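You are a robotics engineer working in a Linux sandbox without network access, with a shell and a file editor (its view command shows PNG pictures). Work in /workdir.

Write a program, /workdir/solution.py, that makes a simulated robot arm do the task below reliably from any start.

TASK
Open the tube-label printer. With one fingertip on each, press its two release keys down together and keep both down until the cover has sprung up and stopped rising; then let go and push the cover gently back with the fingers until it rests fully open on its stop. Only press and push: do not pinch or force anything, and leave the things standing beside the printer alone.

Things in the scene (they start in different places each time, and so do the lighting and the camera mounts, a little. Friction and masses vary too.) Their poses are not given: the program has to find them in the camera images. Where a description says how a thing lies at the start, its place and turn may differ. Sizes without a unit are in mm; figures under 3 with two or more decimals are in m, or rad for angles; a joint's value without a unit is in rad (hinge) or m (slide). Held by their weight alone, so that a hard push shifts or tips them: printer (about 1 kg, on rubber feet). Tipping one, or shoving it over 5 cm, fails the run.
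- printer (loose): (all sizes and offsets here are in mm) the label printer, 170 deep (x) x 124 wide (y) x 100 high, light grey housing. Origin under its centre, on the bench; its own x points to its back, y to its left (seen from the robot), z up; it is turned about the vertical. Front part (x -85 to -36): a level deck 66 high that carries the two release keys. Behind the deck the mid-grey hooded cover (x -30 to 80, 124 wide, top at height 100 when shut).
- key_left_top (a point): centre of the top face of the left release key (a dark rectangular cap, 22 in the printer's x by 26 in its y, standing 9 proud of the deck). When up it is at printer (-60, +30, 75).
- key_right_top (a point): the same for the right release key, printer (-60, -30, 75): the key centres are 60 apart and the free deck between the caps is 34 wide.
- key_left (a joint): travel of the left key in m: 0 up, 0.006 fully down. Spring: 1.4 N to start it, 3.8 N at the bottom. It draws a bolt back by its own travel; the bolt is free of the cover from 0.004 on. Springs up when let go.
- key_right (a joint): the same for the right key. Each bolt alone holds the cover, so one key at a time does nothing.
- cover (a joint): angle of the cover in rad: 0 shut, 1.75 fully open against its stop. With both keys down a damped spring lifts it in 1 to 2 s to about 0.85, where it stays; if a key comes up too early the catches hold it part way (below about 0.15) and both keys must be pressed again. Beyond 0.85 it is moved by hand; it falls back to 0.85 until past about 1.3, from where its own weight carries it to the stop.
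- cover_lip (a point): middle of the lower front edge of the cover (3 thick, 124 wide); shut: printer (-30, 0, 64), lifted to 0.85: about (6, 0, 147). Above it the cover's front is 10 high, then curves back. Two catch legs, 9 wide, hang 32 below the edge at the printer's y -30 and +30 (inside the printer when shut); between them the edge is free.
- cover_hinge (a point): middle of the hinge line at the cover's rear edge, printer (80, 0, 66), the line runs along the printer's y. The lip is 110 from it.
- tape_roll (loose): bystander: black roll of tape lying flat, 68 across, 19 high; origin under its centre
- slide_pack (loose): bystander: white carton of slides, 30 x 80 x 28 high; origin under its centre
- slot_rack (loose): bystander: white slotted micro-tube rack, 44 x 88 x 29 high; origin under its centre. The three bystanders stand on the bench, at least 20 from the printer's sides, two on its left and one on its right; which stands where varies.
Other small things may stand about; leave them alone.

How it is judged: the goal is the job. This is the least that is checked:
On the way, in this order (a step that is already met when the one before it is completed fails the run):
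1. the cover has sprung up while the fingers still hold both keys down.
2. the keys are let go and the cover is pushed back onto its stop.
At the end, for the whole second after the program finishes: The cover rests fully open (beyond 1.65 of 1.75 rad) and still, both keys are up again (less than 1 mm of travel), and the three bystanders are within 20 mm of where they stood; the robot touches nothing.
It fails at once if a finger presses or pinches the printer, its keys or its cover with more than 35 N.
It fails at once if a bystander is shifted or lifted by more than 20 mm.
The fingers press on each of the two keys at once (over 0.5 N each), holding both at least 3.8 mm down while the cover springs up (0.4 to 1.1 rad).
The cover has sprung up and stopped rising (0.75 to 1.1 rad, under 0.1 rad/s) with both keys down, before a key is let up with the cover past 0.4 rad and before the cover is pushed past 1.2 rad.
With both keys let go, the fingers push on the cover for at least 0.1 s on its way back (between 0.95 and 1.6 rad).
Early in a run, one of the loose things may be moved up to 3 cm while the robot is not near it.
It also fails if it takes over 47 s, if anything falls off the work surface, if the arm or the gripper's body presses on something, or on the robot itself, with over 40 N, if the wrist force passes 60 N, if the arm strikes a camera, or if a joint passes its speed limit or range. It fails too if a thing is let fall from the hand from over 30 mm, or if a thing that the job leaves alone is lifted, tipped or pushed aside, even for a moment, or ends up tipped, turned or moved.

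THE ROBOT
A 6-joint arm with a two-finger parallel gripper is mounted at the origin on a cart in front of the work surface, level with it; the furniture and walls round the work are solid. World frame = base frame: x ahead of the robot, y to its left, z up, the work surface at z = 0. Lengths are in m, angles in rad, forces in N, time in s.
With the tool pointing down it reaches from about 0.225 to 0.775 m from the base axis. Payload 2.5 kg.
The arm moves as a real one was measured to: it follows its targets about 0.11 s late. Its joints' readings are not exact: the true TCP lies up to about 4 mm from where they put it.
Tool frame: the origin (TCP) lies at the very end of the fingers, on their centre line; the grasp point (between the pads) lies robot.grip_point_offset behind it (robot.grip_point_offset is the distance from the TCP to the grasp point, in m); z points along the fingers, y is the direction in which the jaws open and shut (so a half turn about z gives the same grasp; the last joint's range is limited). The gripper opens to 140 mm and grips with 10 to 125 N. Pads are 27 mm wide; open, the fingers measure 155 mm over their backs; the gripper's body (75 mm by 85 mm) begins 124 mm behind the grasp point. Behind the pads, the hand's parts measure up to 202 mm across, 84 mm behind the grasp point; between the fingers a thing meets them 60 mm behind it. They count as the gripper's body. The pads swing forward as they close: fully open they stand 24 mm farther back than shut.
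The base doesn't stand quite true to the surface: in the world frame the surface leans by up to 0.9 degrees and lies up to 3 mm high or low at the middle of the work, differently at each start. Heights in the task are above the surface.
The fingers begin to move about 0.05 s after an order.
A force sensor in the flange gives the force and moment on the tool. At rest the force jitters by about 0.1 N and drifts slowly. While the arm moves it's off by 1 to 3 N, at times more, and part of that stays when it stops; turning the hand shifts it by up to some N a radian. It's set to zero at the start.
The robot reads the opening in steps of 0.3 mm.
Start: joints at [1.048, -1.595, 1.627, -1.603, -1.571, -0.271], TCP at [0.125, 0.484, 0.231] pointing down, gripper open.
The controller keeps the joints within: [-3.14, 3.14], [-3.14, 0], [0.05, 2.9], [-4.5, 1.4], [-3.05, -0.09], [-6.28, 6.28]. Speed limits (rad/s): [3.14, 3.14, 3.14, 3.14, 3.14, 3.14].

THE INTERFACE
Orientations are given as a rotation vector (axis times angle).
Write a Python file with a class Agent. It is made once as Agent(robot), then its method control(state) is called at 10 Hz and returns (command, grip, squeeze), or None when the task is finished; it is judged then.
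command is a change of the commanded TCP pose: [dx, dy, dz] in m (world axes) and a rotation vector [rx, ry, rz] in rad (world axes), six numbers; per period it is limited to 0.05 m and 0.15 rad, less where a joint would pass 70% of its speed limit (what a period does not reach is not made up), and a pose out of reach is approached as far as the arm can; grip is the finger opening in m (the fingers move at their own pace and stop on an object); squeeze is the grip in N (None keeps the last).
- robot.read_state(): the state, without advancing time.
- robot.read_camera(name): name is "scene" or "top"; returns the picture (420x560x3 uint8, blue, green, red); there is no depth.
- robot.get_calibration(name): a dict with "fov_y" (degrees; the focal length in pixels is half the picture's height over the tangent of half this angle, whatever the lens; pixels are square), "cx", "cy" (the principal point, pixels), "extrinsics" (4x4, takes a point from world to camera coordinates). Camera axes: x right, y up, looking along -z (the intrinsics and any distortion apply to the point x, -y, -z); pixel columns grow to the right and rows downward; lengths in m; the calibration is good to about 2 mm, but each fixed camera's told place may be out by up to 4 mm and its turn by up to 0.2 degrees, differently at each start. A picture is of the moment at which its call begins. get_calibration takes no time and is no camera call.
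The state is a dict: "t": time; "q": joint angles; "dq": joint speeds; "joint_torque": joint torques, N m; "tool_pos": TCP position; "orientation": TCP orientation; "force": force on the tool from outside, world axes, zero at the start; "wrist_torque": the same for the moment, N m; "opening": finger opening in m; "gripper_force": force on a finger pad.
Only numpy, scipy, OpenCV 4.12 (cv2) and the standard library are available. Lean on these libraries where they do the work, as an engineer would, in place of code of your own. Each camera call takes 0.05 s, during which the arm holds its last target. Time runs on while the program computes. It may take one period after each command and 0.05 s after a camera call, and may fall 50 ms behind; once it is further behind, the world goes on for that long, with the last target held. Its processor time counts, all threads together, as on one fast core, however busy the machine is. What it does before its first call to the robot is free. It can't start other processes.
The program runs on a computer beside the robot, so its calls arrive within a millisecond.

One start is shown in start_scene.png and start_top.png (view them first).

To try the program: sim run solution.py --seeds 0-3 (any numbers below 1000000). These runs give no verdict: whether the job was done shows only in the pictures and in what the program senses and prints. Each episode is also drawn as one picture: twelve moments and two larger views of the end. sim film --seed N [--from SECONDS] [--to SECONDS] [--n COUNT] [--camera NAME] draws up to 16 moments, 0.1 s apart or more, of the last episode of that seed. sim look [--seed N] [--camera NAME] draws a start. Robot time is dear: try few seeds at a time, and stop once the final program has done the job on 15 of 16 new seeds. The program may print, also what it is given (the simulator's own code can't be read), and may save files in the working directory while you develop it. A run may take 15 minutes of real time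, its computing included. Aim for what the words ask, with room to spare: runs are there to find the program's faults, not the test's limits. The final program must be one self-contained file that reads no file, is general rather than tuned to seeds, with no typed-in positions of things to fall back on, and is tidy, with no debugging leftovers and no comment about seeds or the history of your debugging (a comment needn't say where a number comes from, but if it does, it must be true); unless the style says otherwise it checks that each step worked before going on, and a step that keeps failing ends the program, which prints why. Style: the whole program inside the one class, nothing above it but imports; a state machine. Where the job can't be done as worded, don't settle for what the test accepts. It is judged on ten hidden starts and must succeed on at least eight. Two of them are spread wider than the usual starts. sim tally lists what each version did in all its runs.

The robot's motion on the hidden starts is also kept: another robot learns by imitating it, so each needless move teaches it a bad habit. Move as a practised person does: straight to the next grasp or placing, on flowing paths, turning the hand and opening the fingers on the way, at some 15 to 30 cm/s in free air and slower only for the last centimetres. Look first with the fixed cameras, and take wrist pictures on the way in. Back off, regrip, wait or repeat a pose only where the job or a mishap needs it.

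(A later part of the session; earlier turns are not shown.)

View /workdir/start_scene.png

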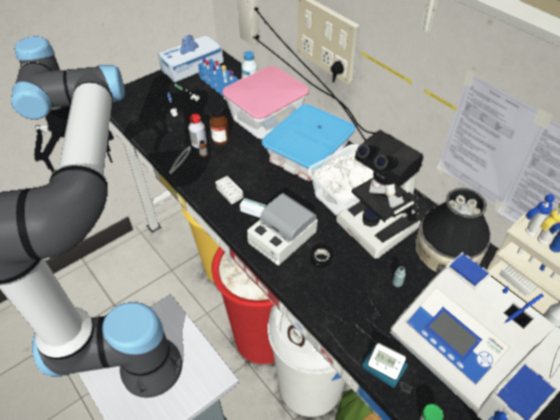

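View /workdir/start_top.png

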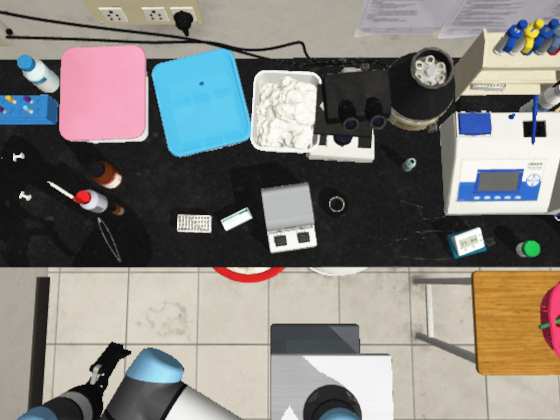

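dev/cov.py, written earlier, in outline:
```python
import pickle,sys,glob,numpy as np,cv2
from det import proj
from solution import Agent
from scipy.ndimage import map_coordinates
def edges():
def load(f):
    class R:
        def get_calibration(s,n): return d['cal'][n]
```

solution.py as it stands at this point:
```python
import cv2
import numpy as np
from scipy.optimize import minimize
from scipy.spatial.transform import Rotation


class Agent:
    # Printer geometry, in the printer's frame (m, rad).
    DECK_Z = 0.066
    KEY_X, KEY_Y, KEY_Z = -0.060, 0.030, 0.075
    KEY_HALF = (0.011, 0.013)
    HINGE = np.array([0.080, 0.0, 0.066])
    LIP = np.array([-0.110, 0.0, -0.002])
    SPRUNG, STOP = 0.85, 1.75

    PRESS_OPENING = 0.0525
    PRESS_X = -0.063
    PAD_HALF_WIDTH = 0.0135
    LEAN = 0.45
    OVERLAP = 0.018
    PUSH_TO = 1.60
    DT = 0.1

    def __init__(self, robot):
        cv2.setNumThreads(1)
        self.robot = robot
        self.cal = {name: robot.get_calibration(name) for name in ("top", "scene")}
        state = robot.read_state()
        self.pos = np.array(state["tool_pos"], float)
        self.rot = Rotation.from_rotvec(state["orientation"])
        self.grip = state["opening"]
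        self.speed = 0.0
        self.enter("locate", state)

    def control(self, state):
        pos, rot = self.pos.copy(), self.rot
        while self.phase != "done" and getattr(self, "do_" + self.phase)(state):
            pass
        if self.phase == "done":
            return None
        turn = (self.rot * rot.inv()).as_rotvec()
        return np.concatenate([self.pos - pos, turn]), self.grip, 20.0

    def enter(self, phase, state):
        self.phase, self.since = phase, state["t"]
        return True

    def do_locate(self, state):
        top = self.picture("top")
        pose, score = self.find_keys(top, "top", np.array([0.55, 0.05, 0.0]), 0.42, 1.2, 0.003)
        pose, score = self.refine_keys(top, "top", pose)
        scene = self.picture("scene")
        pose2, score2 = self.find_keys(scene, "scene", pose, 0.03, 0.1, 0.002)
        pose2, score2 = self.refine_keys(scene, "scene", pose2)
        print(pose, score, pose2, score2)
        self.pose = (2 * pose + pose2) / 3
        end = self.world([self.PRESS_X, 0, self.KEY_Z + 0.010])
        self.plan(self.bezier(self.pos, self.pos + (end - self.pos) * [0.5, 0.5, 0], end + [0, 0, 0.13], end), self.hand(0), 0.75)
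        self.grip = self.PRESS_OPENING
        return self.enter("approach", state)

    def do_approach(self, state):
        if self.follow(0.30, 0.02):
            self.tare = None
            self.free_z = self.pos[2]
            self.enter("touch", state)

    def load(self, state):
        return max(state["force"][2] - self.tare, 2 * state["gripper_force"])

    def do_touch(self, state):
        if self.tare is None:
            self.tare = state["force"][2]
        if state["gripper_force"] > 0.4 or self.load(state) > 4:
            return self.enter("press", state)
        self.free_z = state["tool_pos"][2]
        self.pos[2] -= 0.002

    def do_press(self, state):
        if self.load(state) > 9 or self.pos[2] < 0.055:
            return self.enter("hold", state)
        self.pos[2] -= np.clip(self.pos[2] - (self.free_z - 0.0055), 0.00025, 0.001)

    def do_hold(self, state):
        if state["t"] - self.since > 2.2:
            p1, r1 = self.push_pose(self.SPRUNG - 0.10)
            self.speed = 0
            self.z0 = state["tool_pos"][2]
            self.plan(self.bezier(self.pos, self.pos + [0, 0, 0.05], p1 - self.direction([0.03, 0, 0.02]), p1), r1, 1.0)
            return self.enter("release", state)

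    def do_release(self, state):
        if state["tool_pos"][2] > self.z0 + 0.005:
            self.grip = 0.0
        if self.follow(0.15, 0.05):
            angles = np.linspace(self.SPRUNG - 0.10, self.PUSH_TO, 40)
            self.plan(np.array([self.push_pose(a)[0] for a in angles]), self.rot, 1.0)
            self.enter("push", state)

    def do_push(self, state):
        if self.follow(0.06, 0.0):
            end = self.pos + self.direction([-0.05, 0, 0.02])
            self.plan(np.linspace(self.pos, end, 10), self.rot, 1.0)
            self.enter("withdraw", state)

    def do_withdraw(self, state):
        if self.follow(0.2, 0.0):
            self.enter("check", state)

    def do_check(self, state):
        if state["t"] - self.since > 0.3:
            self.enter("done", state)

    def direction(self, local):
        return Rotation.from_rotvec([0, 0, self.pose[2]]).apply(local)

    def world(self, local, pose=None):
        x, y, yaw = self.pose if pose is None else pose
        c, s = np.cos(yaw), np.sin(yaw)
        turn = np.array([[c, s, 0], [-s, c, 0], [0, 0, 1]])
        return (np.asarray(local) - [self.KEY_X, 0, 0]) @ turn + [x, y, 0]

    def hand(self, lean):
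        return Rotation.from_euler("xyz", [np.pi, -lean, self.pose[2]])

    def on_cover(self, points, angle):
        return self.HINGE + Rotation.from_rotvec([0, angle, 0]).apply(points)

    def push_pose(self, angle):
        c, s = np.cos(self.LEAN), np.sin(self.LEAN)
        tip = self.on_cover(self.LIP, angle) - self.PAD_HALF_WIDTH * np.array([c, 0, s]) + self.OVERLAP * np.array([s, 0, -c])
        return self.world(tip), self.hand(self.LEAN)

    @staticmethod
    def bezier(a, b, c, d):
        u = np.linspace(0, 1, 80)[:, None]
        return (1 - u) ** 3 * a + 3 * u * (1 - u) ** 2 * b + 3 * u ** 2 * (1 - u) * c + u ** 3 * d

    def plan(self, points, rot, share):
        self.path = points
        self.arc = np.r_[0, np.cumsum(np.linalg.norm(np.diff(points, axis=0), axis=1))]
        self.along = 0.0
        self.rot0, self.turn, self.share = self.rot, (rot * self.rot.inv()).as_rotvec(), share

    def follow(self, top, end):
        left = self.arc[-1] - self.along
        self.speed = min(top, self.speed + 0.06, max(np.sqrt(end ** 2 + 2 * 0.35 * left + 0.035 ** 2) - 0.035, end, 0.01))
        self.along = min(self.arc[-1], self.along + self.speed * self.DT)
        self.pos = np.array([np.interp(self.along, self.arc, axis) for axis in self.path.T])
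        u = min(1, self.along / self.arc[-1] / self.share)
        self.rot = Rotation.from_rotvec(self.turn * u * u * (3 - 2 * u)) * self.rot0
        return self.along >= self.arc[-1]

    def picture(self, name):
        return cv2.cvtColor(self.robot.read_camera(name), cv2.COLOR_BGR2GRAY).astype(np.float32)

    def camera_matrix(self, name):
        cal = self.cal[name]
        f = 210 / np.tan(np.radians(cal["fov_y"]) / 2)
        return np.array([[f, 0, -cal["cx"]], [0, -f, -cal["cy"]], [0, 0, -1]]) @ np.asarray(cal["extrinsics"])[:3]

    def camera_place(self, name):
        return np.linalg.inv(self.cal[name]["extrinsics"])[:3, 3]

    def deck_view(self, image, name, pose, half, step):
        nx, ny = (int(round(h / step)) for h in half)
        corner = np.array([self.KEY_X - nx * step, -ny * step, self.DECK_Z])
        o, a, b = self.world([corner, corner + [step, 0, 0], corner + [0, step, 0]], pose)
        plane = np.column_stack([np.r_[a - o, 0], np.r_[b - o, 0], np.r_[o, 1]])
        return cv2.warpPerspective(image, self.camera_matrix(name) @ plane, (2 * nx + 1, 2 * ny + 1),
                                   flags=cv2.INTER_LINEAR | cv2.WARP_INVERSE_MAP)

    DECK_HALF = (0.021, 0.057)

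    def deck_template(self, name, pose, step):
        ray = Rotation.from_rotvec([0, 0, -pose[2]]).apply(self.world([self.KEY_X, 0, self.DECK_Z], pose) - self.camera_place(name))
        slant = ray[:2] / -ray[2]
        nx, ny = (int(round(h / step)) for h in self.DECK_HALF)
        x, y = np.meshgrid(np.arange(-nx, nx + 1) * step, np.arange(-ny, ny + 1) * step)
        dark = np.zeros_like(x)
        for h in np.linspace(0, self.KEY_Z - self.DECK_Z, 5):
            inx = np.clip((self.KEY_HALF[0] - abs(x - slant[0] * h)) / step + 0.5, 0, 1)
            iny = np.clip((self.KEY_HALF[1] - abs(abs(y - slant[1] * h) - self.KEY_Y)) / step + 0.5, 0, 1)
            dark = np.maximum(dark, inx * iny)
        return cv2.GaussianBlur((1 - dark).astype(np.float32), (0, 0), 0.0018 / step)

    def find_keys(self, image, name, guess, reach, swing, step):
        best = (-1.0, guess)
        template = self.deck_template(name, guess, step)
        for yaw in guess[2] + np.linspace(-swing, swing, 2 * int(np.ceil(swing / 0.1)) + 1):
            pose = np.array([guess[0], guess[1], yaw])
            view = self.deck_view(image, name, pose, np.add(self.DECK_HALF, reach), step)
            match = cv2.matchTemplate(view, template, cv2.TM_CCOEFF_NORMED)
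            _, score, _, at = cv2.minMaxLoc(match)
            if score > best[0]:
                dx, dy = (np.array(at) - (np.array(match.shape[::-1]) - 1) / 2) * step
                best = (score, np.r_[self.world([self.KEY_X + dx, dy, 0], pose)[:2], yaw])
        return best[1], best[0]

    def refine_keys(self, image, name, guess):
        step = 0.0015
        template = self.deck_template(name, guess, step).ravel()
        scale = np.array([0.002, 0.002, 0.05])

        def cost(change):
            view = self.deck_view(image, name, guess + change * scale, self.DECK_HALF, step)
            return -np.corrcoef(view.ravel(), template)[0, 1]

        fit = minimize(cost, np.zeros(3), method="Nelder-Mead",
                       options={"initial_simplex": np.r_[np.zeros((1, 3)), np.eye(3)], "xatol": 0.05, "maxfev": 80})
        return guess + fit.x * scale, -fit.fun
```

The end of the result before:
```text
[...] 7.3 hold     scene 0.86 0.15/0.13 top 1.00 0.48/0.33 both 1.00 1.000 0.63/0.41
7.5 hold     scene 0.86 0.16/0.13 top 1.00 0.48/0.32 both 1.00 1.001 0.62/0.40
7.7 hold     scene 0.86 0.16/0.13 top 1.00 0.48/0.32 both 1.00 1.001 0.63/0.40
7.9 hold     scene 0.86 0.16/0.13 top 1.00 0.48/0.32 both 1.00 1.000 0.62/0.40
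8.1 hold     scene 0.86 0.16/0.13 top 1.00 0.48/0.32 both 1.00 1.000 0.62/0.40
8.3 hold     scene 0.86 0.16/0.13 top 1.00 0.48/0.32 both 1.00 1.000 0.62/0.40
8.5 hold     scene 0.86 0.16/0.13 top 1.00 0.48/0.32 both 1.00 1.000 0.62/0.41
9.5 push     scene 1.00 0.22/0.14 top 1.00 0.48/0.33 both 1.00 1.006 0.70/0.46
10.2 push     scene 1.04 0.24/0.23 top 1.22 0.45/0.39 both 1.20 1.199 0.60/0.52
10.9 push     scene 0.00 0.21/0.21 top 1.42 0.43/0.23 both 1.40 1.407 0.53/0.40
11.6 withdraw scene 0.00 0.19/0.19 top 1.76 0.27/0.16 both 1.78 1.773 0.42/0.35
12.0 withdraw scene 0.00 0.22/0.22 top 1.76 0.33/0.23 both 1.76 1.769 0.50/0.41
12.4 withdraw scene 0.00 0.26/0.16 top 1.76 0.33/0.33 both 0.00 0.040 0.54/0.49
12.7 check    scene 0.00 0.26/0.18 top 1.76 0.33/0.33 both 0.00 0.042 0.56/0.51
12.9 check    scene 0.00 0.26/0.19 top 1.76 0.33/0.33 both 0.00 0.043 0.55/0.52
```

```bash
cd /workdir; cat > dev/cov3.py <<'E'
import sys;sys.path[:0]=['.','dev']
from cov import *
from scipy.optimize import minimize
def model(a,n,pose,P,angles):
    N=len(P);eye=a.camera_place(n)
    V=np.array([[p[0],y,p[1]] for y in(-.062,.062) for p in P]);out=[]
    for t in angles:
        W=a.world(a.on_cover(V,t),pose);uv=proj(a.cal[n],W)
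        hull=cv2.convexHull(uv.astype(np.float32),returnPoints=False).ravel()
        near=np.arange(N)+N*int((eye-W[0])@(W[N]-W[0])>0)
        pairs={tuple(sorted(e)) for r in(hull,near) for e in zip(r,np.roll(r,1))}|{(1,N+1)}
        pairs=np.array(sorted(pairs))
        uv2=proj(a.cal[n],a.world(a.on_cover(V,t+.01),pose))
        u=np.linspace(.04,.96,14)[:,None,None]
        A,B=uv[pairs[:,0]],uv[pairs[:,1]]
        mid=(A+u*(B-A));mv=((uv2-uv)[pairs[:,0]]*(1-u)+u*(uv2-uv)[pairs[:,1]])*100
        L=np.linalg.norm(B-A,axis=1);tg=(B-A)/L[:,None]
        sens=np.abs(mv[...,0]*tg[:,1]-mv[...,1]*tg[:,0])
        out.append((mid.astype(np.float32),tg,L*np.minimum(sens,CAP)))
    return out
CAP=12
def grad(im):
    g=cv2.GaussianBlur(cv2.cvtColor(im,6).astype(np.float32),(0,0),.7)
    return np.dstack([cv2.Sobel(g,cv2.CV_32F,*k,scale=1/8) for k in((1,0),(0,1))])
def score(G,M):
    o=[]
    for mid,t,w in M:
        g=cv2.remap(G,mid,None,cv2.INTER_LINEAR);gx,gy=g[...,0],g[...,1]
        ac=np.abs(gx*t[:,1]-gy*t[:,0]); al=np.abs(gx*t[:,0]+gy*t[:,1])
        o.append(((ac-al)/(np.hypot(gx,gy)+8)*w).sum()/w.sum())
    return np.array(o)
D=[load(f) for f in sorted(glob.glob('data/r*.pkl'))[1:]]
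S=[]
for d,a,poses in D:
    for ph,i,th in(('approach',0,0),('hold',-1,.85),('check',-1,1.75)):
        for n in poses: S.append((a,n,poses[n],th,grad([p for p in d['pics'] if p[1]==ph and p[2]==n][i][3])))
def mk(x): return np.r_[PROF[:2],x.reshape(-1,2)/1000]
r=minimize(lambda x:-np.mean([score(G,model(a,n,p,mk(x),[th]))[0] for a,n,p,th,G in S])+1e-4*np.sum((x-PROF[2:].ravel()*1000)**2),PROF[2:].ravel()*1000,method='Powell',options=dict(maxfev=1500))
print(r.fun,mk(r.x)*1000)
ANG=np.arange(0,1.86,.02)
for P in(PROF,mk(r.x)):
 for d,a,poses in D:
    M={n:model(a,n,poses[n],P,ANG) for n in poses};Q=d['pics'];print()
    for ph,k in(('approach',0),('press',0),('hold',0),('hold',1),('hold',2),('hold',-1),('check',-1)):
        s,t=[[p for p in Q if p[1]==ph and p[2]==n][k] for n in('scene','top')]
        A,B=score(grad(s[3]),M['scene']),score(grad(t[3]),M['top']);C=A+B;i=C.argmax();far=np.abs(ANG-ANG[i])>.2
        print(f"{s[0]:.1f} {s[1]:8s} scene {ANG[A.argmax()]:.2f} {A.max():.2f}/{A[far].max():.2f} top {ANG[B.argmax()]:.2f} {B.max():.2f}/{B[far].max():.2f} both {ANG[i]:.2f} {C[i]:.2f}/{C[far].max():.2f}")
rows=[]
for d,a,poses in D:
    T=[p[3] for p in d['pics'] if p[2]=='top'];rows.append(cv2.absdiff(T[0],T[-1])[120:290,100:460])
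cv2.imwrite('pics/z.png',cv2.resize(np.vstack([np.hstack(rows[:2]),np.hstack(rows[2:4])]),None,fx=2,fy=2))
E
python3 dev/cov3.py
```

View /workdir/pics/z.png

```text
-0.508200959061729 [[   0.       0.   ]
 [-110.      -2.   ]
 [-109.595    8.011]
 [-104.587   26.755]
 [ -90.19    32.033]
 [ -76.346   33.478]
 [ -15.189   35.359]
 [  -5.149   29.268]
 [  -1.37    17.999]]

0.3 approach scene 0.04 0.66/0.54 top 0.06 0.70/0.64 both 0.04 1.36/1.15
5.1 press    scene 0.12 0.42/0.32 top 0.00 0.48/0.39 both 0.06 0.81/0.63
6.0 hold     scene 0.70 0.44/0.31 top 0.76 0.56/0.41 both 0.72 0.95/0.61
6.2 hold     scene 0.72 0.43/0.31 top 0.88 0.58/0.54 both 0.72 0.99/0.80
6.4 hold     scene 0.80 0.35/0.33 top 0.94 0.60/0.45 both 0.94 0.92/0.75
8.2 hold     scene 1.00 0.36/0.32 top 0.98 0.59/0.46 both 1.00 0.94/0.71
12.8 check    scene 1.80 0.37/0.26 top 1.76 0.62/0.37 both 1.76 0.94/0.50

0.3 approach scene 0.02 0.49/0.33 top 0.00 0.75/0.61 both 0.02 1.24/0.93
4.9 press    scene 0.04 0.37/0.30 top 0.00 0.50/0.47 both 0.00 0.87/0.61
6.4 hold     scene 0.86 0.34/0.28 top 1.52 0.56/0.56 both 0.86 0.69/0.52
6.6 hold     scene 0.90 0.36/0.30 top 1.54 0.54/0.54 both 0.90 0.75/0.53
6.8 hold     scene 0.86 0.36/0.27 top 1.56 0.52/0.52 both 0.98 0.78/0.64
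8.6 hold     scene 0.86 0.36/0.26 top 1.56 0.52/0.52 both 0.98 0.78/0.64
13.0 check    scene 1.76 0.35/0.21 top 1.76 0.58/0.35 both 1.76 0.93/0.46

0.3 approach scene 0.02 0.47/0.32 top 0.02 0.74/0.63 both 0.02 1.22/0.93
4.2 press    scene 0.04 0.42/0.33 top 0.00 0.50/0.37 both 0.00 0.89/0.59
5.1 hold     scene 0.60 0.42/0.28 top 0.72 0.54/0.46 both 0.70 0.86/0.74
5.3 hold     scene 0.70 0.40/0.27 top 0.80 0.56/0.48 both 0.80 0.92/0.75
5.5 hold     scene 0.78 0.45/0.23 top 0.92 0.59/0.48 both 0.78 1.01/0.63
7.3 hold     scene 0.86 0.45/0.24 top 0.98 0.58/0.51 both 0.84 1.00/0.74
11.7 check    scene 1.76 0.35/0.18 top 1.76 0.71/0.47 both 1.76 1.06/0.60

0.3 approach scene 0.02 0.51/0.40 top 0.06 0.72/0.64 both 0.02 1.23/1.02
5.0 press    scene 0.06 0.39/0.31 top 0.00 0.42/0.40 both 0.00 0.78/0.59
6.3 hold     scene 0.72 0.26/0.26 top 0.92 0.55/0.42 both 0.92 0.77/0.66
6.5 hold     scene 0.96 0.27/0.23 top 0.98 0.55/0.41 both 0.96 0.82/0.50
6.7 hold     scene 1.02 0.29/0.23 top 1.00 0.56/0.40 both 1.00 0.83/0.51
8.5 hold     scene 1.02 0.29/0.23 top 1.00 0.56/0.40 both 1.00 0.83/0.52
12.9 check    scene 1.80 0.27/0.25 top 1.78 0.52/0.34 both 1.78 0.78/0.57

0.3 approach scene 0.04 0.67/0.51 top 0.08 0.70/0.62 both 0.04 1.37/1.12
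5.1 press    scene 0.12 0.42/0.30 top 0.00 0.47/0.37 both 0.06 0.82/0.66
6.0 hold     scene 0.70 0.44/0.31 top 0.66 0.55/0.36 both 0.66 0.95/0.60
6.2 hold     scene 0.72 0.44/0.32 top 0.70 0.58/0.46 both 0.70 1.01/0.70
6.4 hold     scene 0.80 0.35/0.32 top 0.84 0.57/0.34 both 0.82 0.89/0.56
8.2 hold     scene 1.02 0.35/0.32 top 0.88 0.61/0.38 both 0.86 0.92/0.54
12.8 check    scene 1.76 0.42/0.28 top 1.76 0.63/0.39 both 1.76 1.05/0.52

0.3 approach scene 0.02 0.52/0.34 top 0.00 0.76/0.56 both 0.02 1.27/0.89
4.9 press    scene 0.00 0.40/0.33 top 0.00 0.51/0.46 both 0.00 0.92/0.65
6.4 hold     scene 0.88 0.35/0.29 top 1.52 0.56/0.56 both 0.80 0.68/0.52
6.6 hold     scene 0.90 0.36/0.29 top 1.54 0.54/0.54 both 0.78 0.70/0.55
6.8 hold     scene 0.98 0.36/0.29 top 1.56 0.52/0.52 both 1.00 0.70/0.67
8.6 hold     scene 0.98 0.36/0.29 top 1.56 0.52/0.52 both 1.00 0.69/0.67
13.0 check    scene 1.74 0.38/0.24 top 1.76 0.62/0.37 both 1.76 0.95/0.46

0.3 approach scene 0.02 0.50/0.33 top 0.02 0.74/0.61 both 0.02 1.25/0.93
4.2 press    scene 0.04 0.46/0.32 top 0.00 0.50/0.35 both 0.00 0.93/0.66
5.1 hold     scene 0.60 0.41/0.28 top 0.72 0.51/0.47 both 0.70 0.85/0.75
5.3 hold     scene 0.70 0.42/0.20 top 0.80 0.54/0.38 both 0.70 0.92/0.53
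5.5 hold     scene 0.78 0.45/0.23 top 0.88 0.56/0.38 both 0.78 1.00/0.55
7.3 hold     scene 0.86 0.46/0.23 top 0.84 0.59/0.42 both 0.84 1.03/0.65
11.7 check    scene 1.74 0.30/0.20 top 1.76 0.71/0.46 both 1.76 0.98/0.63

0.3 approach scene 0.02 0.53/0.40 top 0.08 0.72/0.60 both 0.02 1.24/1.00
5.0 press    scene 0.04 0.39/0.34 top 0.00 0.42/0.41 both 0.00 0.79/0.60
6.3 hold     scene 1.08 0.27/0.27 top 0.86 0.54/0.43 both 0.88 0.74/0.51
6.5 hold     scene 0.96 0.26/0.26 top 0.86 0.58/0.42 both 0.86 0.84/0.57
6.7 hold     scene 0.86 0.27/0.26 top 0.88 0.58/0.41 both 0.86 0.84/0.57
8.5 hold     scene 1.04 0.27/0.26 top 0.88 0.58/0.41 both 0.86 0.84/0.57
12.9 check    scene 1.76 0.32/0.26 top 1.76 0.59/0.34 both 1.76 0.91/0.53
```

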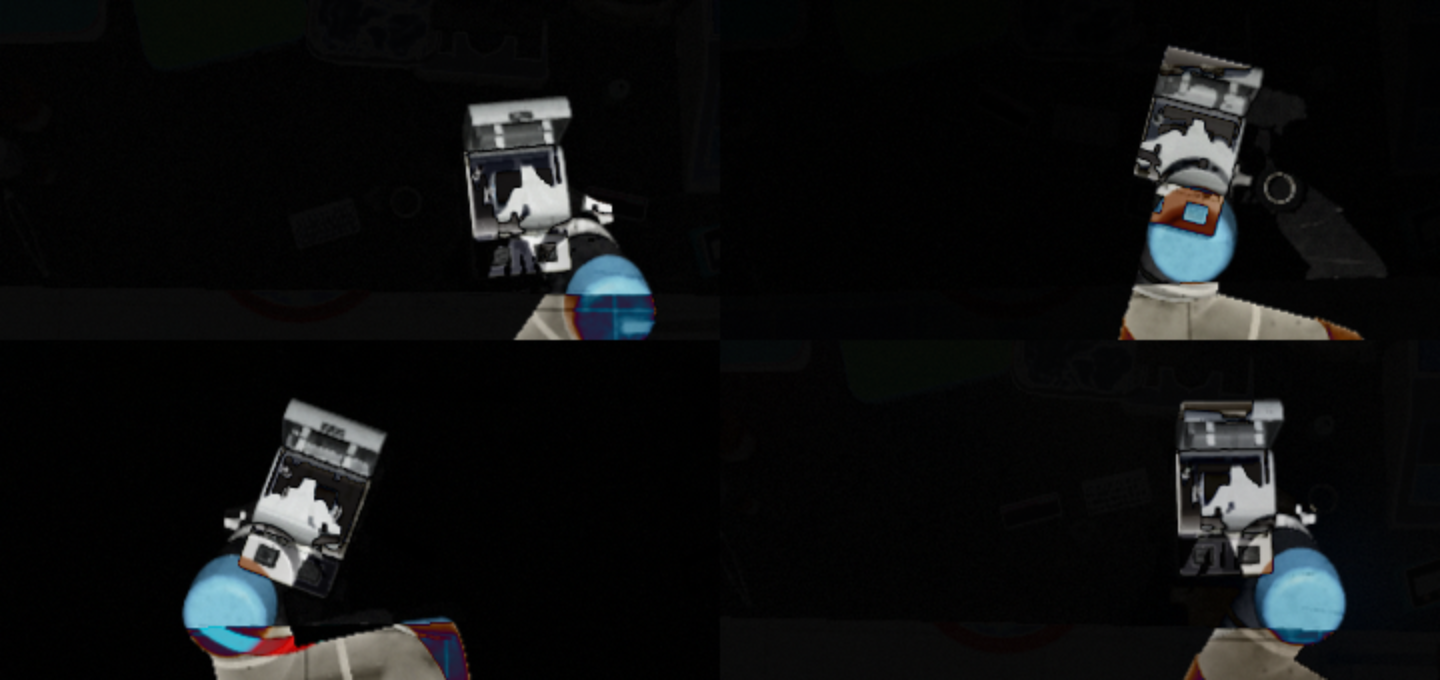

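```bash
cd /workdir; cat > solution.py <<'E'
import cv2
import numpy as np
from scipy.optimize import minimize
from scipy.spatial.transform import Rotation


class Agent:
    """Opens the tube-label printer.

    States: locate -> approach -> touch -> press -> hold -> push -> withdraw -> check -> done.
    A step that fails leads to back_off, and from there to locate again.
    Each do_<state> method returns True if the next state is to run in the same period.

    A printer pose is (x, y, yaw), with x, y the point midway between the keys. Units: m, rad, N, s.
    """

    # The printer, in its own frame.
    DECK_Z = 0.066
    DECK_HALF = (0.021, 0.057)  # patch of deck around the keys that is matched in the pictures
    KEY_X, KEY_Y, KEY_Z = -0.060, 0.030, 0.075
    KEY_HALF = (0.011, 0.013)
    KEY_TRAVEL = 0.006
    HINGE = np.array([0.080, 0.0, 0.066])
    LIP = np.array([-0.110, 0.0, -0.002])  # from the hinge, cover shut
    COVER_HALF_WIDTH = 0.062
    # Side outline (x, z) of the shut cover, from the hinge; the second point is the lip.
    COVER_PROFILE = np.array([[0, 0], [-110, -2], [-110, 8], [-105, 26], [-90, 32],
                              [-76, 34], [-15, 35], [-5, 29], [-1, 18]]) / 1000
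    COVER_ANGLES = np.arange(0.0, 1.86, 0.025)
    SPRUNG_RANGE = (0.6, 1.15)  # angles seen that count as sprung up
    OPEN_ANGLE = 1.68

    # The hand.
    PAD_HALF_WIDTH = 0.0135
    PRESS_OPENING = 0.0525  # puts the fingertips' middles 60 mm apart
    TIP_SETBACK = 0.002  # of the fingertips from the TCP at that opening
    PRESS_X = -0.063  # a little ahead of the keys' middle, clear of the rising cover
    SQUEEZE = 20.0
    LEAN = 0.45  # while pushing; keeps the wrist away from what stands behind the printer
    OVERLAP = 0.018  # of the fingertips beyond the lip
    PUSH_FROM, PUSH_TO = 0.75, 1.62  # cover angles; its weight takes it the rest of the way

    # Motion and forces.
    DT = 0.1
    FREE_SPEED, LIFT_SPEED, PUSH_SPEED, TOUCH_SPEED = 0.30, 0.15, 0.06, 0.02
    ACCELERATION = 0.5
    TURN_RATE = 1.4
    HEIGHT_DOUBT = 0.011  # the keys are felt for this far above and below where they should be
    LOOKS = (0.16, 0.08)  # distances from the keys at which they are looked at again
    TOUCH_LOAD, BOTTOM_LOAD = 0.8, 9.0  # both fingers together; the key springs give 2.8 to 7.6
    BLOCKED_FORCE = 15.0

    # Checks.
    GOOD_MATCH = 0.75
    STILL_CHANGE = 0.04  # of the cover's outline scores over two periods
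    SPRING_TIME, FALL_TIME = 4.0, 2.0
    ATTEMPTS = 3

    def __init__(self, robot):
        cv2.setNumThreads(1)
        self.robot = robot
        self.cal = {name: robot.get_calibration(name) for name in ("top", "scene")}
        self.projection = {}
        state = robot.read_state()
        self.pos = np.array(state["tool_pos"], float)
        self.rot = Rotation.from_rotvec(state["orientation"])
        self.velocity = np.zeros(3)
        self.grip = state["opening"]
        self.seen = {}  # the printer's pose as each camera sees it
        self.height = 0.0  # of the printer above its expected level, as felt at the keys
        self.failures = 0
        self.enter("locate", state)

    def control(self, state):
        pos, rot = self.pos.copy(), self.rot
        while self.phase != "done" and getattr(self, "do_" + self.phase)(state):
            pass
        if self.phase == "done":
            return None
        self.velocity = (self.pos - pos) / self.DT
        turn = (self.rot * rot.inv()).as_rotvec()
        return np.concatenate([self.pos - pos, turn]), self.grip, self.SQUEEZE

    # ---------------------------------------------------------------- states

    def enter(self, phase, state):
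        self.phase, self.since = phase, state["t"]
        self.history = []
        return True

    def finish(self, message, state):
        print(message)
        return self.enter("done", state)

    def retry(self, reason, state):
        """Lift the hand aside, out of the cameras' way, for another attempt."""
        self.failures += 1
        print(f"Attempt {self.failures} failed: {reason}.")
        aside = self.world([-0.10, 0.18, 0.20])
        above = self.pos + [0, 0, 0.08]
        self.velocity = np.zeros(3)
        self.plan(self.bezier(self.pos, above, (above + aside) / 2, aside), self.FREE_SPEED, self.hand(0))
        return self.enter("back_off", state)

    def do_back_off(self, state):
        if not self.follow():
            return False
        if self.failures >= self.ATTEMPTS:
            return self.finish("Giving up: every attempt failed.", state)
        return self.enter("locate", state)

    def do_locate(self, state):
        if not self.locate_printer():
            if state["t"] - self.since > 3.0:
                return self.finish("Giving up: the printer's keys are not to be seen.", state)
            return False
        if self.failures:
            angle = self.COVER_ANGLES[self.cover_scores().argmax()]
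            if angle > self.OPEN_ANGLE:
                return self.enter("check", state)
            if angle > self.SPRUNG_RANGE[0]:
                return self.start_push(state)
        self.grip = self.PRESS_OPENING
        self.looks = list(self.LOOKS)
        self.plan_approach()
        return self.enter("approach", state)

    def do_approach(self, state):
        if 2 * state["gripper_force"] > self.TOUCH_LOAD:
            return self.retry("the fingers met something above the keys", state)
        distance = np.linalg.norm(self.pos - self.press_point())
        if self.looks and distance < self.looks[0]:
            self.looks.pop(0)
            if self.track_printer():
                self.looks.insert(0, distance)
                self.plan_approach()
        self.follow()
        if self.clock >= self.first_leg_time:
            self.tare, self.free_z = state["force"][2], state["tool_pos"][2]
            self.enter("touch", state)
        return False

    def do_touch(self, state):
        if 2 * state["gripper_force"] > self.TOUCH_LOAD or self.load(state) > self.BOTTOM_LOAD / 2:
            return self.enter("press", state)
        self.tare += 0.5 * (state["force"][2] - self.tare)
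        self.free_z = state["tool_pos"][2]
        if self.follow():
            return self.retry("the fingers did not meet the keys", state)
        return False

    def do_press(self, state):
        """Go briskly through most of the keys' travel, then creep until they bottom."""
        depth = self.free_z - self.pos[2]
        if self.load(state) > self.BOTTOM_LOAD:
            self.height = state["tool_pos"][2] + self.TIP_SETBACK - (self.KEY_Z - self.KEY_TRAVEL)
            return self.enter("hold", state)
        if depth > 2 * self.KEY_TRAVEL:
            return self.retry("the keys did not bottom", state)
        self.pos[2] -= np.clip(self.KEY_TRAVEL - 0.0005 - depth, 0.00025, 0.001)
        return False

    def do_hold(self, state):
        scores = self.cover_scores()[self.COVER_ANGLES < self.SPRUNG_RANGE[1]]
        self.history.append(scores)
        sprung = self.COVER_ANGLES[scores.argmax()] > self.SPRUNG_RANGE[0]
        still = len(self.history) > 2 and np.ptp(self.history[-3:], axis=0).max() < self.STILL_CHANGE
        if sprung and still:
            return self.start_push(state)
        if state["t"] - self.since > self.SPRING_TIME:
            return self.retry("the cover was not seen to spring up and stop", state)
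        return False

    def start_push(self, state):
        """One stroke: up off the keys, under the lip between the catch legs, and round the hinge."""
        arc = np.array([self.push_point(a) for a in np.linspace(self.PUSH_FROM, self.PUSH_TO, 50)])
        above_keys = self.press_point() + [0, 0, 0.045]
        lead_in = arc[0] - 0.03 * (arc[1] - arc[0]) / np.linalg.norm(arc[1] - arc[0])
        lift = self.bezier(self.pos, above_keys, lead_in, arc[0])
        self.plan(lift, self.LIFT_SPEED, self.hand(self.LEAN), arc[1:], self.PUSH_SPEED)
        self.pressed_z = state["tool_pos"][2]
        return self.enter("push", state)

    def do_push(self, state):
        if abs(state["tool_pos"][2] - self.pressed_z) > self.KEY_TRAVEL - 0.002:
            self.grip = 0.0
        blocked = False
        if self.clock >= self.first_leg_time:
            self.history.append(state["force"])
            blocked = np.linalg.norm(state["force"] - self.history[0]) > self.BLOCKED_FORCE
        if blocked or self.follow():
            away = self.world([-0.05, 0, 0.015]) - self.world([0, 0, 0])
            self.velocity = np.zeros(3)
            self.plan(np.linspace(self.pos, self.pos + away, 30), self.LIFT_SPEED, self.rot)
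            return self.enter("withdraw", state)
        return False

    def do_withdraw(self, state):
        return self.follow() and self.enter("check", state)

    def do_check(self, state):
        self.history.append(self.COVER_ANGLES[self.cover_scores().argmax()])
        last = self.history[-2:]
        if len(last) == 2 and min(last) > self.OPEN_ANGLE and np.ptp(last) < 0.03:
            return self.finish("The cover rests fully open.", state)
        if state["t"] - self.since > self.FALL_TIME:
            return self.retry("the cover is not on its stop", state)
        return False

    def load(self, state):
        """Force of the two fingers on the keys."""
        return max(state["force"][2] - self.tare, 2 * state["gripper_force"])

    # -------------------------------------------------------------- geometry

    @property
    def pose(self):
        """The printer's pose; the top camera counts double, as errors of height hardly affect it."""
        return (2 * self.seen["top"] + self.seen["scene"]) / 3

    def world(self, points, pose=None):
        """Points of the printer's frame in the world's."""
        x, y, yaw = self.pose if pose is None else pose
        c, s = np.cos(yaw), np.sin(yaw)
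        return (np.asarray(points) - [self.KEY_X, 0, 0]) @ np.array([[c, s, 0], [-s, c, 0], [0, 0, 1]]) + [x, y, 0]

    def on_cover(self, points, angle):
        """Points of the cover in the printer's frame."""
        return self.HINGE + Rotation.from_rotvec([0, angle, 0]).apply(points)

    def hand(self, lean):
        """Jaws along the row of keys, fingers down and leaning towards the printer's back."""
        return Rotation.from_euler("xyz", [np.pi, -lean, self.pose[2]])

    def press_point(self):
        """TCP at which the fingertips should meet the keys."""
        return self.world([self.PRESS_X, 0, self.KEY_Z - self.TIP_SETBACK])

    def push_point(self, angle):
        """TCP at which the flank of the shut fingers lies against the lip."""
        c, s = np.cos(self.LEAN), np.sin(self.LEAN)
        offset = self.OVERLAP * np.array([s, 0, -c]) - self.PAD_HALF_WIDTH * np.array([c, 0, s])
        return self.world(self.on_cover(self.LIP, angle) + offset + [0, 0, self.height])

    # ---------------------------------------------------------------- motion

    @staticmethod
    def bezier(a, b, c, d):
        u = np.linspace(0, 1, 100)[:, None]
        return (1 - u) ** 3 * a + 3 * u * (1 - u) ** 2 * b + 3 * u ** 2 * (1 - u) * c + u ** 3 * d

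    def plan_approach(self):
        """A curve that ends going straight down above the keys, then the slow feel for them."""
        doubt = np.array([0, 0, self.HEIGHT_DOUBT])
        end = self.press_point() + doubt
        way = end - self.pos
        speed = np.linalg.norm(self.velocity)
        if speed > self.TOUCH_SPEED:
            heading = self.velocity / speed * np.linalg.norm(way) / 5
        else:
            heading = way * [0.5, 0.5, 0]
        drop = [0, 0, max(-0.85 * way[2], 0.01)]
        curve = self.bezier(self.pos, self.pos + heading, end + drop, end)
        feel = np.linspace(end, end - 2 * doubt, 30)[1:]
        self.plan(curve, self.FREE_SPEED, self.hand(0), feel, self.TOUCH_SPEED, turn_share=0.85)

    def plan(self, first_leg, speed, rot, second_leg=(), second_speed=0.0, turn_share=1.0):
        """Time a path of one or two legs; the hand turns to rot within turn_share of the first."""
        self.path = np.vstack([first_leg, *second_leg])
        steps = np.linalg.norm(np.diff(self.path, axis=0), axis=1)
        joint = len(first_leg) - 1
        v = np.full(len(self.path), speed)
        v[0], v[joint:], v[-1] = np.linalg.norm(self.velocity), second_speed, 0.0
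        for i, step in enumerate(steps):
            v[i + 1] = min(v[i + 1], np.sqrt(v[i] ** 2 + 2 * self.ACCELERATION * step))
        for i, step in reversed(list(enumerate(steps))):
            v[i] = min(v[i], np.sqrt(v[i + 1] ** 2 + 2 * self.ACCELERATION * step))
        durations = 2 * steps / (v[:-1] + v[1:])
        self.start_rot, self.turn = self.rot, (rot * self.rot.inv()).as_rotvec()
        least_turn_time = 1.5 * np.linalg.norm(self.turn) / self.TURN_RATE
        durations[:joint] *= max(1.0, least_turn_time / (turn_share * durations[:joint].sum()))
        self.times = np.concatenate([[0.0], np.cumsum(durations)])
        self.first_leg_time = self.times[joint]
        self.turn_time = turn_share * self.first_leg_time
        self.clock = 0.0

    def follow(self):
        """Advance one period along the path; True if its end had already been commanded."""
        if self.clock >= self.times[-1]:
            return True
        self.clock += self.DT
        self.pos = np.array([np.interp(self.clock, self.times, axis) for axis in self.path.T])
        u = min(1.0, self.clock / self.turn_time)
        self.rot = Rotation.from_rotvec(self.turn * u * u * (3 - 2 * u)) * self.start_rot
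        return False

    # --------------------------------------------------------------- cameras

    def picture(self, name):
        image = self.robot.read_camera(name)
        cal = self.cal[name]
        f = image.shape[0] / 2 / np.tan(np.radians(cal["fov_y"]) / 2)
        lens = np.array([[f, 0, -cal["cx"]], [0, -f, -cal["cy"]], [0, 0, -1]])
        self.projection[name] = lens @ np.asarray(cal["extrinsics"])[:3]
        return cv2.cvtColor(image, cv2.COLOR_BGR2GRAY).astype(np.float32)

    def project(self, name, points):
        p = points @ self.projection[name][:, :3].T + self.projection[name][:, 3]
        return p[:, :2] / p[:, 2:]

    def camera_frame(self, name):
        """The camera's place and the direction in which it looks."""
        frame = np.linalg.inv(self.cal[name]["extrinsics"])
        return frame[:3, 3], -frame[:3, 2]

    # ------------------------------------------------------ finding the keys

    def locate_printer(self):
        """Search the bench under the top camera for the keys, then find them in the scene camera too."""
        eye, axis = self.camera_frame("top")
        middle = eye - axis * eye[2] / axis[2]
        top, scene = self.picture("top"), self.picture("scene")
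        pose, score = self.find_keys(top, "top", np.array([middle[0], middle[1], 0.0]), 0.40, 1.2, 0.003)
        if score < self.GOOD_MATCH:
            return False
        other, score = self.find_keys(scene, "scene", pose, 0.02, 0.1, 0.002)
        self.seen = {"top": pose, "scene": other if score > self.GOOD_MATCH else pose}
        key, deck = np.percentile(self.deck_view(scene, "scene", self.seen["scene"], 0.0, 0.002), [10, 70])
        self.shadow_level = float(key + 0.3 * (deck - key))
        self.outlines = {}
        return True

    def track_printer(self):
        """Look at the keys from beside the hand; True if the printer has been moved."""
        # Levelling everything brighter than the keys takes the hand's shadow off the deck.
        image = np.minimum(self.picture("scene"), self.shadow_level)
        old = self.seen["scene"]
        pose, score = self.find_keys(image, "scene", old, 0.04, 0.2, 0.002)
        old_score = self.match(image, "scene", old, self.deck_template("scene", old, 0.002), 0.002)
        if score < max(self.GOOD_MATCH, old_score + 0.1):
            return False
        self.seen = {name: seen + pose - old for name, seen in self.seen.items()}
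        self.outlines = {}
        return True

    def deck_view(self, image, name, pose, margin, step):
        """The picture rectified to the deck's plane: columns along the printer's x, rows along its y."""
        nx, ny = (round((half + margin) / step) for half in self.DECK_HALF)
        corner = np.array([self.KEY_X - nx * step, -ny * step, self.DECK_Z])
        origin, along_x, along_y = self.world([corner, corner + [step, 0, 0], corner + [0, step, 0]], pose)
        plane = np.vstack([np.column_stack([along_x - origin, along_y - origin, origin]), [0, 0, 1]])
        return cv2.warpPerspective(image, self.projection[name] @ plane, (2 * nx + 1, 2 * ny + 1),
                                   flags=cv2.INTER_LINEAR | cv2.WARP_INVERSE_MAP)

    def deck_template(self, name, pose, step):
        """What deck_view should show: two dark caps, seen at the camera's slant, on a light deck."""
        ray = self.world([self.KEY_X, 0, self.DECK_Z], pose) - self.camera_frame(name)[0]
        slant = Rotation.from_rotvec([0, 0, -pose[2]]).apply(ray)[:2] / -ray[2]
        nx, ny = (round(half / step) for half in self.DECK_HALF)
        x, y = np.meshgrid(np.arange(-nx, nx + 1) * step, np.arange(-ny, ny + 1) * step)
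        dark = np.zeros_like(x)
        for h in np.linspace(0, self.KEY_Z - self.DECK_Z, 5):
            in_x = np.clip((self.KEY_HALF[0] - abs(x - slant[0] * h)) / step + 0.5, 0, 1)
            in_y = np.clip((self.KEY_HALF[1] - abs(abs(y - slant[1] * h) - self.KEY_Y)) / step + 0.5, 0, 1)
            dark = np.maximum(dark, in_x * in_y)
        return cv2.GaussianBlur((1 - dark).astype(np.float32), (0, 0), 0.0018 / step)

    def match(self, image, name, pose, template, step):
        view = self.deck_view(image, name, pose, 0.0, step)
        return float(cv2.matchTemplate(view, template, cv2.TM_CCOEFF_NORMED)[0, 0])

    def find_keys(self, image, name, guess, reach, swing, step):
        """The best pose within reach (m) and swing (rad) of the guess, and its correlation."""
        template = self.deck_template(name, guess, step)
        found = []
        for yaw in guess[2] + np.arange(-swing, swing + 0.05, 0.1):
            pose = np.array([guess[0], guess[1], yaw])
            scores = cv2.matchTemplate(self.deck_view(image, name, pose, reach, step), template, cv2.TM_CCOEFF_NORMED)
            _, score, _, peak = cv2.minMaxLoc(scores)
            dx, dy = (np.array(peak) - (np.array(scores.shape[::-1]) - 1) / 2) * step
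            found.append((score, *self.world([self.KEY_X + dx, dy, 0], pose)[:2], yaw))
        rough = np.array(max(found)[1:])
        fine_step = 0.0015
        template = self.deck_template(name, rough, fine_step)
        scale = np.array([0.002, 0.002, 0.05])
        fit = minimize(lambda change: -self.match(image, name, rough + change * scale, template, fine_step),
                       np.zeros(3), method="Nelder-Mead",
                       options={"initial_simplex": np.vstack([np.zeros(3), np.eye(3)]), "xatol": 0.05, "maxfev": 80})
        return rough + fit.x * scale, -fit.fun

    # ----------------------------------------------------- watching the cover

    def cover_outline(self, name, angle):
        """Samples of the cover's silhouette, near side and lip in a picture: pixels, tangents, weights."""
        n = len(self.COVER_PROFILE)
        corners = np.array([[x, side * self.COVER_HALF_WIDTH, z] for side in (-1, 1) for x, z in self.COVER_PROFILE])
        now, later = (self.world(self.on_cover(corners, a), self.seen[name]) for a in (angle, angle + 0.01))
        pixels = self.project(name, now)
        flow = (self.project(name, later) - pixels) / 0.01
        silhouette = cv2.convexHull(pixels.astype(np.float32), returnPoints=False).ravel()
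        near_side = np.arange(n) + n * int((self.camera_frame(name)[0] - now[0]) @ (now[n] - now[0]) > 0)
        edges = {tuple(sorted(edge)) for ring in (silhouette, near_side) for edge in zip(ring, np.roll(ring, 1))}
        a, b = np.array(sorted(edges | {(1, n + 1)})).T
        u = np.linspace(0.04, 0.96, 14)[:, None, None]
        length = np.linalg.norm(pixels[b] - pixels[a], axis=1)
        tangent = (pixels[b] - pixels[a]) / np.maximum(length, 1e-6)[:, None]
        # An edge that slides along itself as the cover turns says nothing about the angle.
        across = abs((((1 - u) * flow[a] + u * flow[b]) * tangent[:, ::-1]) @ [1, -1])
        weight = length * np.minimum(across, 12.0)
        return ((1 - u) * pixels[a] + u * pixels[b]).astype(np.float32), tangent, weight / weight.sum()

    def cover_scores(self):
        """For each of COVER_ANGLES, how well the cover's outline fits the edges in both cameras."""
        scores = np.zeros(len(self.COVER_ANGLES))
        for name in self.cal:
            image = cv2.GaussianBlur(self.picture(name), (0, 0), 0.7)
            gradient = np.dstack([cv2.Sobel(image, cv2.CV_32F, dx, 1 - dx, scale=1 / 8) for dx in (1, 0)])
            if name not in self.outlines:
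                self.outlines[name] = [self.cover_outline(name, angle) for angle in self.COVER_ANGLES]
            for i, (pixels, tangent, weight) in enumerate(self.outlines[name]):
                g = cv2.remap(gradient, pixels, None, cv2.INTER_LINEAR)
                across, along = abs((g * tangent[:, ::-1]) @ [1, -1]), abs((g * tangent) @ [1, 1])
                scores[i] += np.sum(weight * (across - along) / (np.hypot(across, along) + 8.0))
        return scores
E
cat > dev/off2.py <<'E'
import sys,time,glob; sys.path[:0]=['.','dev']
import numpy as np,cv2,pickle
from solution import Agent
np.set_printoptions(precision=3,suppress=True,linewidth=200)
for f in ['data/r01.pkl','data/r2059.pkl','data/r8080.pkl','data/r8654.pkl']:
    d=pickle.load(open(f,'rb'));cur={}
    class R:
        def get_calibration(s,n): return d['cal'][n]
        def read_state(s): return d['log'][0][1]
        def read_camera(s,n): return cur[n]
    a=Agent(R());P=d['pics'];H=[];A=a.COVER_ANGLES
    for s,t in zip(P[::2],P[1::2]):
        cur.update(scene=s[3],top=t[3])
        if not a.seen:
            t0=time.time();print(f,a.locate_printer(),a.pose,time.time()-t0);seen=dict(a.seen)
            im=a.picture('top');u,v=a.project('top',a.world([[-.06,0,.07]]))[0].astype(int);im[v-15:v+15,u-28:u+28]=30
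            print(' false best',a.find_keys(im,'top',np.array([.55,.14,0]),.4,1.2,.003))
        if s[1]=='approach':
            dist=np.linalg.norm(s[4]['tool_pos']-a.press_point())
            if dist<.2:
                r=a.track_printer();a.seen={k:v+[.02,-.02,.1] for k,v in seen.items()};r2=a.track_printer()
                print('  dist',round(dist,3),r,r2,(a.seen['scene']-seen['scene'])*1000);a.seen=dict(seen)
        elif s[1] in('press','hold','check'):
            t0=time.time();c=a.cover_scores();H.append(c[A<1.15])
            print(f"  {s[0]:.1f} {s[1]} {A[c.argmax()]:.2f} shut {c[A<=.6].max():.2f} sprung {c[(A>.6)&(A<1.15)].max():.2f} open {c[A>1.68].max():.2f} ptp {np.ptp(H[-3:],axis=0).max():.3f} {time.time()-t0:.3f}")
E
python3 dev/off2.py
```

```text
data/r01.pkl True [ 0.43  -0.077  0.101] 0.2982146739959717
 false best (array([0.844, 0.319, 0.272]), np.float64(0.628369152545929))
  dist 0.177 False True [-0.571 -0.137  1.256]
  dist 0.102 False True [-0.422 -0.342  3.333]
  dist 0.049 False True [-1.129 -0.1   -0.928]
  dist 0.02 False False [ 20. -20. 100.]
  5.1 press 0.08 shut 0.82 sprung 0.34 open 0.14 ptp 0.000 0.062
  6.0 hold 0.73 shut 0.80 sprung 0.95 open 0.16 ptp 0.796 0.011
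  6.2 hold 0.70 shut 0.61 sprung 1.01 open 0.17 ptp 0.828 0.010
  6.4 hold 0.83 shut 0.42 sprung 0.89 open 0.16 ptp 0.580 0.011
  6.6 hold 0.88 shut 0.32 sprung 0.94 open 0.16 ptp 0.497 0.010
  6.8 hold 0.88 shut 0.32 sprung 0.94 open 0.17 ptp 0.245 0.010
  7.0 hold 0.88 shut 0.32 sprung 0.94 open 0.16 ptp 0.009 0.011
  7.2 hold 0.88 shut 0.32 sprung 0.94 open 0.15 ptp 0.011 0.010
  7.4 hold 0.88 shut 0.32 sprung 0.94 open 0.16 ptp 0.020 0.010
  7.6 hold 0.88 shut 0.32 sprung 0.94 open 0.16 ptp 0.020 0.010
  7.8 hold 0.88 shut 0.31 sprung 0.94 open 0.17 ptp 0.016 0.010
  8.0 hold 0.88 shut 0.32 sprung 0.94 open 0.16 ptp 0.016 0.010
  8.2 hold 0.88 shut 0.32 sprung 0.94 open 0.17 ptp 0.013 0.010
  12.4 check 1.78 shut 0.39 sprung 0.28 open 1.03 ptp 0.842 0.010
  12.6 check 1.78 shut 0.40 sprung 0.28 open 1.02 ptp 0.834 0.011
  12.8 check 1.78 shut 0.40 sprung 0.29 open 1.02 ptp 0.023 0.010
data/r2059.pkl True [ 0.478 -0.001 -0.283] 0.27025604248046875
 false best (array([0.845, 0.319, 0.264]), np.float64(0.6297250986099243))
  dist 0.144 False True [-0.255 -0.389  2.21 ]
  dist 0.078 False True [ -1.441  -0.502 -24.033]
  dist 0.034 False False [ 20. -20. 100.]
  4.9 press 0.00 shut 0.91 sprung 0.26 open 0.08 ptp 0.000 0.058
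  6.4 hold 0.80 shut 0.37 sprung 0.68 open 0.10 ptp 0.885 0.010
  6.6 hold 0.80 shut 0.14 sprung 0.69 open 0.10 ptp 0.885 0.010
  6.8 hold 1.00 shut 0.14 sprung 0.70 open 0.09 ptp 0.327 0.009
  7.0 hold 1.00 shut 0.13 sprung 0.70 open 0.10 ptp 0.248 0.009
  7.2 hold 1.00 shut 0.14 sprung 0.70 open 0.09 ptp 0.010 0.010
  7.4 hold 1.00 shut 0.13 sprung 0.70 open 0.09 ptp 0.011 0.010
  7.6 hold 1.00 shut 0.14 sprung 0.70 open 0.10 ptp 0.011 0.010
  7.8 hold 1.00 shut 0.14 sprung 0.70 open 0.09 ptp 0.010 0.010
  8.0 hold 1.00 shut 0.14 sprung 0.70 open 0.09 ptp 0.010 0.010
  8.2 hold 1.00 shut 0.14 sprung 0.70 open 0.10 ptp 0.010 0.010
  8.4 hold 1.00 shut 0.13 sprung 0.71 open 0.10 ptp 0.015 0.010
  8.6 hold 1.00 shut 0.14 sprung 0.70 open 0.09 ptp 0.012 0.010
  12.8 check 1.75 shut 0.32 sprung 0.37 open 0.98 ptp 0.450 0.010
  13.0 check 1.75 shut 0.31 sprung 0.36 open 0.98 ptp 0.448 0.010
data/r8080.pkl True [ 0.458  0.193 -0.371] 0.2844107151031494
 false best (array([0.844, 0.32 , 0.265]), np.float64(0.6232847571372986))
  dist 0.17 False True [-0.252 -0.273  0.776]
  dist 0.098 False True [-0.691  1.082 22.845]
  dist 0.046 False True [  0.75    0.951 -15.491]
  dist 0.018 False False [ 20. -20. 100.]
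  4.2 press 0.03 shut 0.93 sprung 0.22 open 0.05 ptp 0.000 0.055
  5.1 hold 0.70 shut 0.83 sprung 0.84 open 0.05 ptp 0.874 0.008
  5.3 hold 0.70 shut 0.69 sprung 0.91 open 0.05 ptp 0.874 0.008
  5.5 hold 0.78 shut 0.36 sprung 0.99 open 0.05 ptp 0.548 0.007
  5.7 hold 0.85 shut 0.23 sprung 1.04 open 0.06 ptp 0.529 0.008
  5.9 hold 0.85 shut 0.22 sprung 1.04 open 0.05 ptp 0.317 0.008
  6.1 hold 0.85 shut 0.23 sprung 1.03 open 0.04 ptp 0.011 0.008
  6.3 hold 0.85 shut 0.23 sprung 1.04 open 0.05 ptp 0.012 0.008
  6.5 hold 0.85 shut 0.23 sprung 1.04 open 0.05 ptp 0.012 0.007
  6.7 hold 0.85 shut 0.22 sprung 1.03 open 0.05 ptp 0.012 0.007
  6.9 hold 0.85 shut 0.23 sprung 1.04 open 0.05 ptp 0.011 0.008
  7.1 hold 0.85 shut 0.22 sprung 1.03 open 0.05 ptp 0.013 0.009
  7.3 hold 0.85 shut 0.22 sprung 1.04 open 0.06 ptp 0.014 0.007
  11.5 check 1.75 shut 0.43 sprung 0.28 open 1.00 ptp 0.811 0.007
  11.7 check 1.75 shut 0.43 sprung 0.29 open 1.00 ptp 0.819 0.008
data/r8654.pkl True [ 0.476 -0.081  0.038] 0.27428531646728516
 false best (array([0.842, 0.317, 0.274]), np.float64(0.6291770935058594))
  dist 0.199 False True [-0.299 -0.17   1.132]
  dist 0.121 False True [-0.266 -0.111  3.328]
  dist 0.062 False True [-0.555 -0.469  0.486]
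  dist 0.025 False False [ 20. -20. 100.]
  5.0 press 0.00 shut 0.79 sprung 0.36 open 0.03 ptp 0.000 0.055
  6.3 hold 0.88 shut 0.32 sprung 0.74 open 0.04 ptp 0.724 0.008
  6.5 hold 0.85 shut 0.19 sprung 0.84 open 0.04 ptp 0.724 0.008
  6.7 hold 0.88 shut 0.18 sprung 0.85 open 0.04 ptp 0.324 0.008
  6.9 hold 0.88 shut 0.18 sprung 0.85 open 0.03 ptp 0.094 0.007
  7.1 hold 0.88 shut 0.18 sprung 0.85 open 0.04 ptp 0.010 0.008
  7.3 hold 0.88 shut 0.18 sprung 0.85 open 0.04 ptp 0.012 0.008
  7.5 hold 0.88 shut 0.18 sprung 0.85 open 0.04 ptp 0.010 0.007
  7.7 hold 0.88 shut 0.18 sprung 0.85 open 0.04 ptp 0.013 0.007
  7.9 hold 0.88 shut 0.18 sprung 0.85 open 0.03 ptp 0.010 0.007
  8.1 hold 0.88 shut 0.18 sprung 0.85 open 0.04 ptp 0.011 0.007
  8.3 hold 0.88 shut 0.18 sprung 0.85 open 0.04 ptp 0.009 0.008
  8.5 hold 0.88 shut 0.18 sprung 0.85 open 0.04 ptp 0.009 0.007
  12.7 check 1.78 shut 0.54 sprung 0.29 open 0.91 ptp 0.668 0.007
  12.9 check 1.78 shut 0.54 sprung 0.29 open 0.91 ptp 0.668 0.007
```

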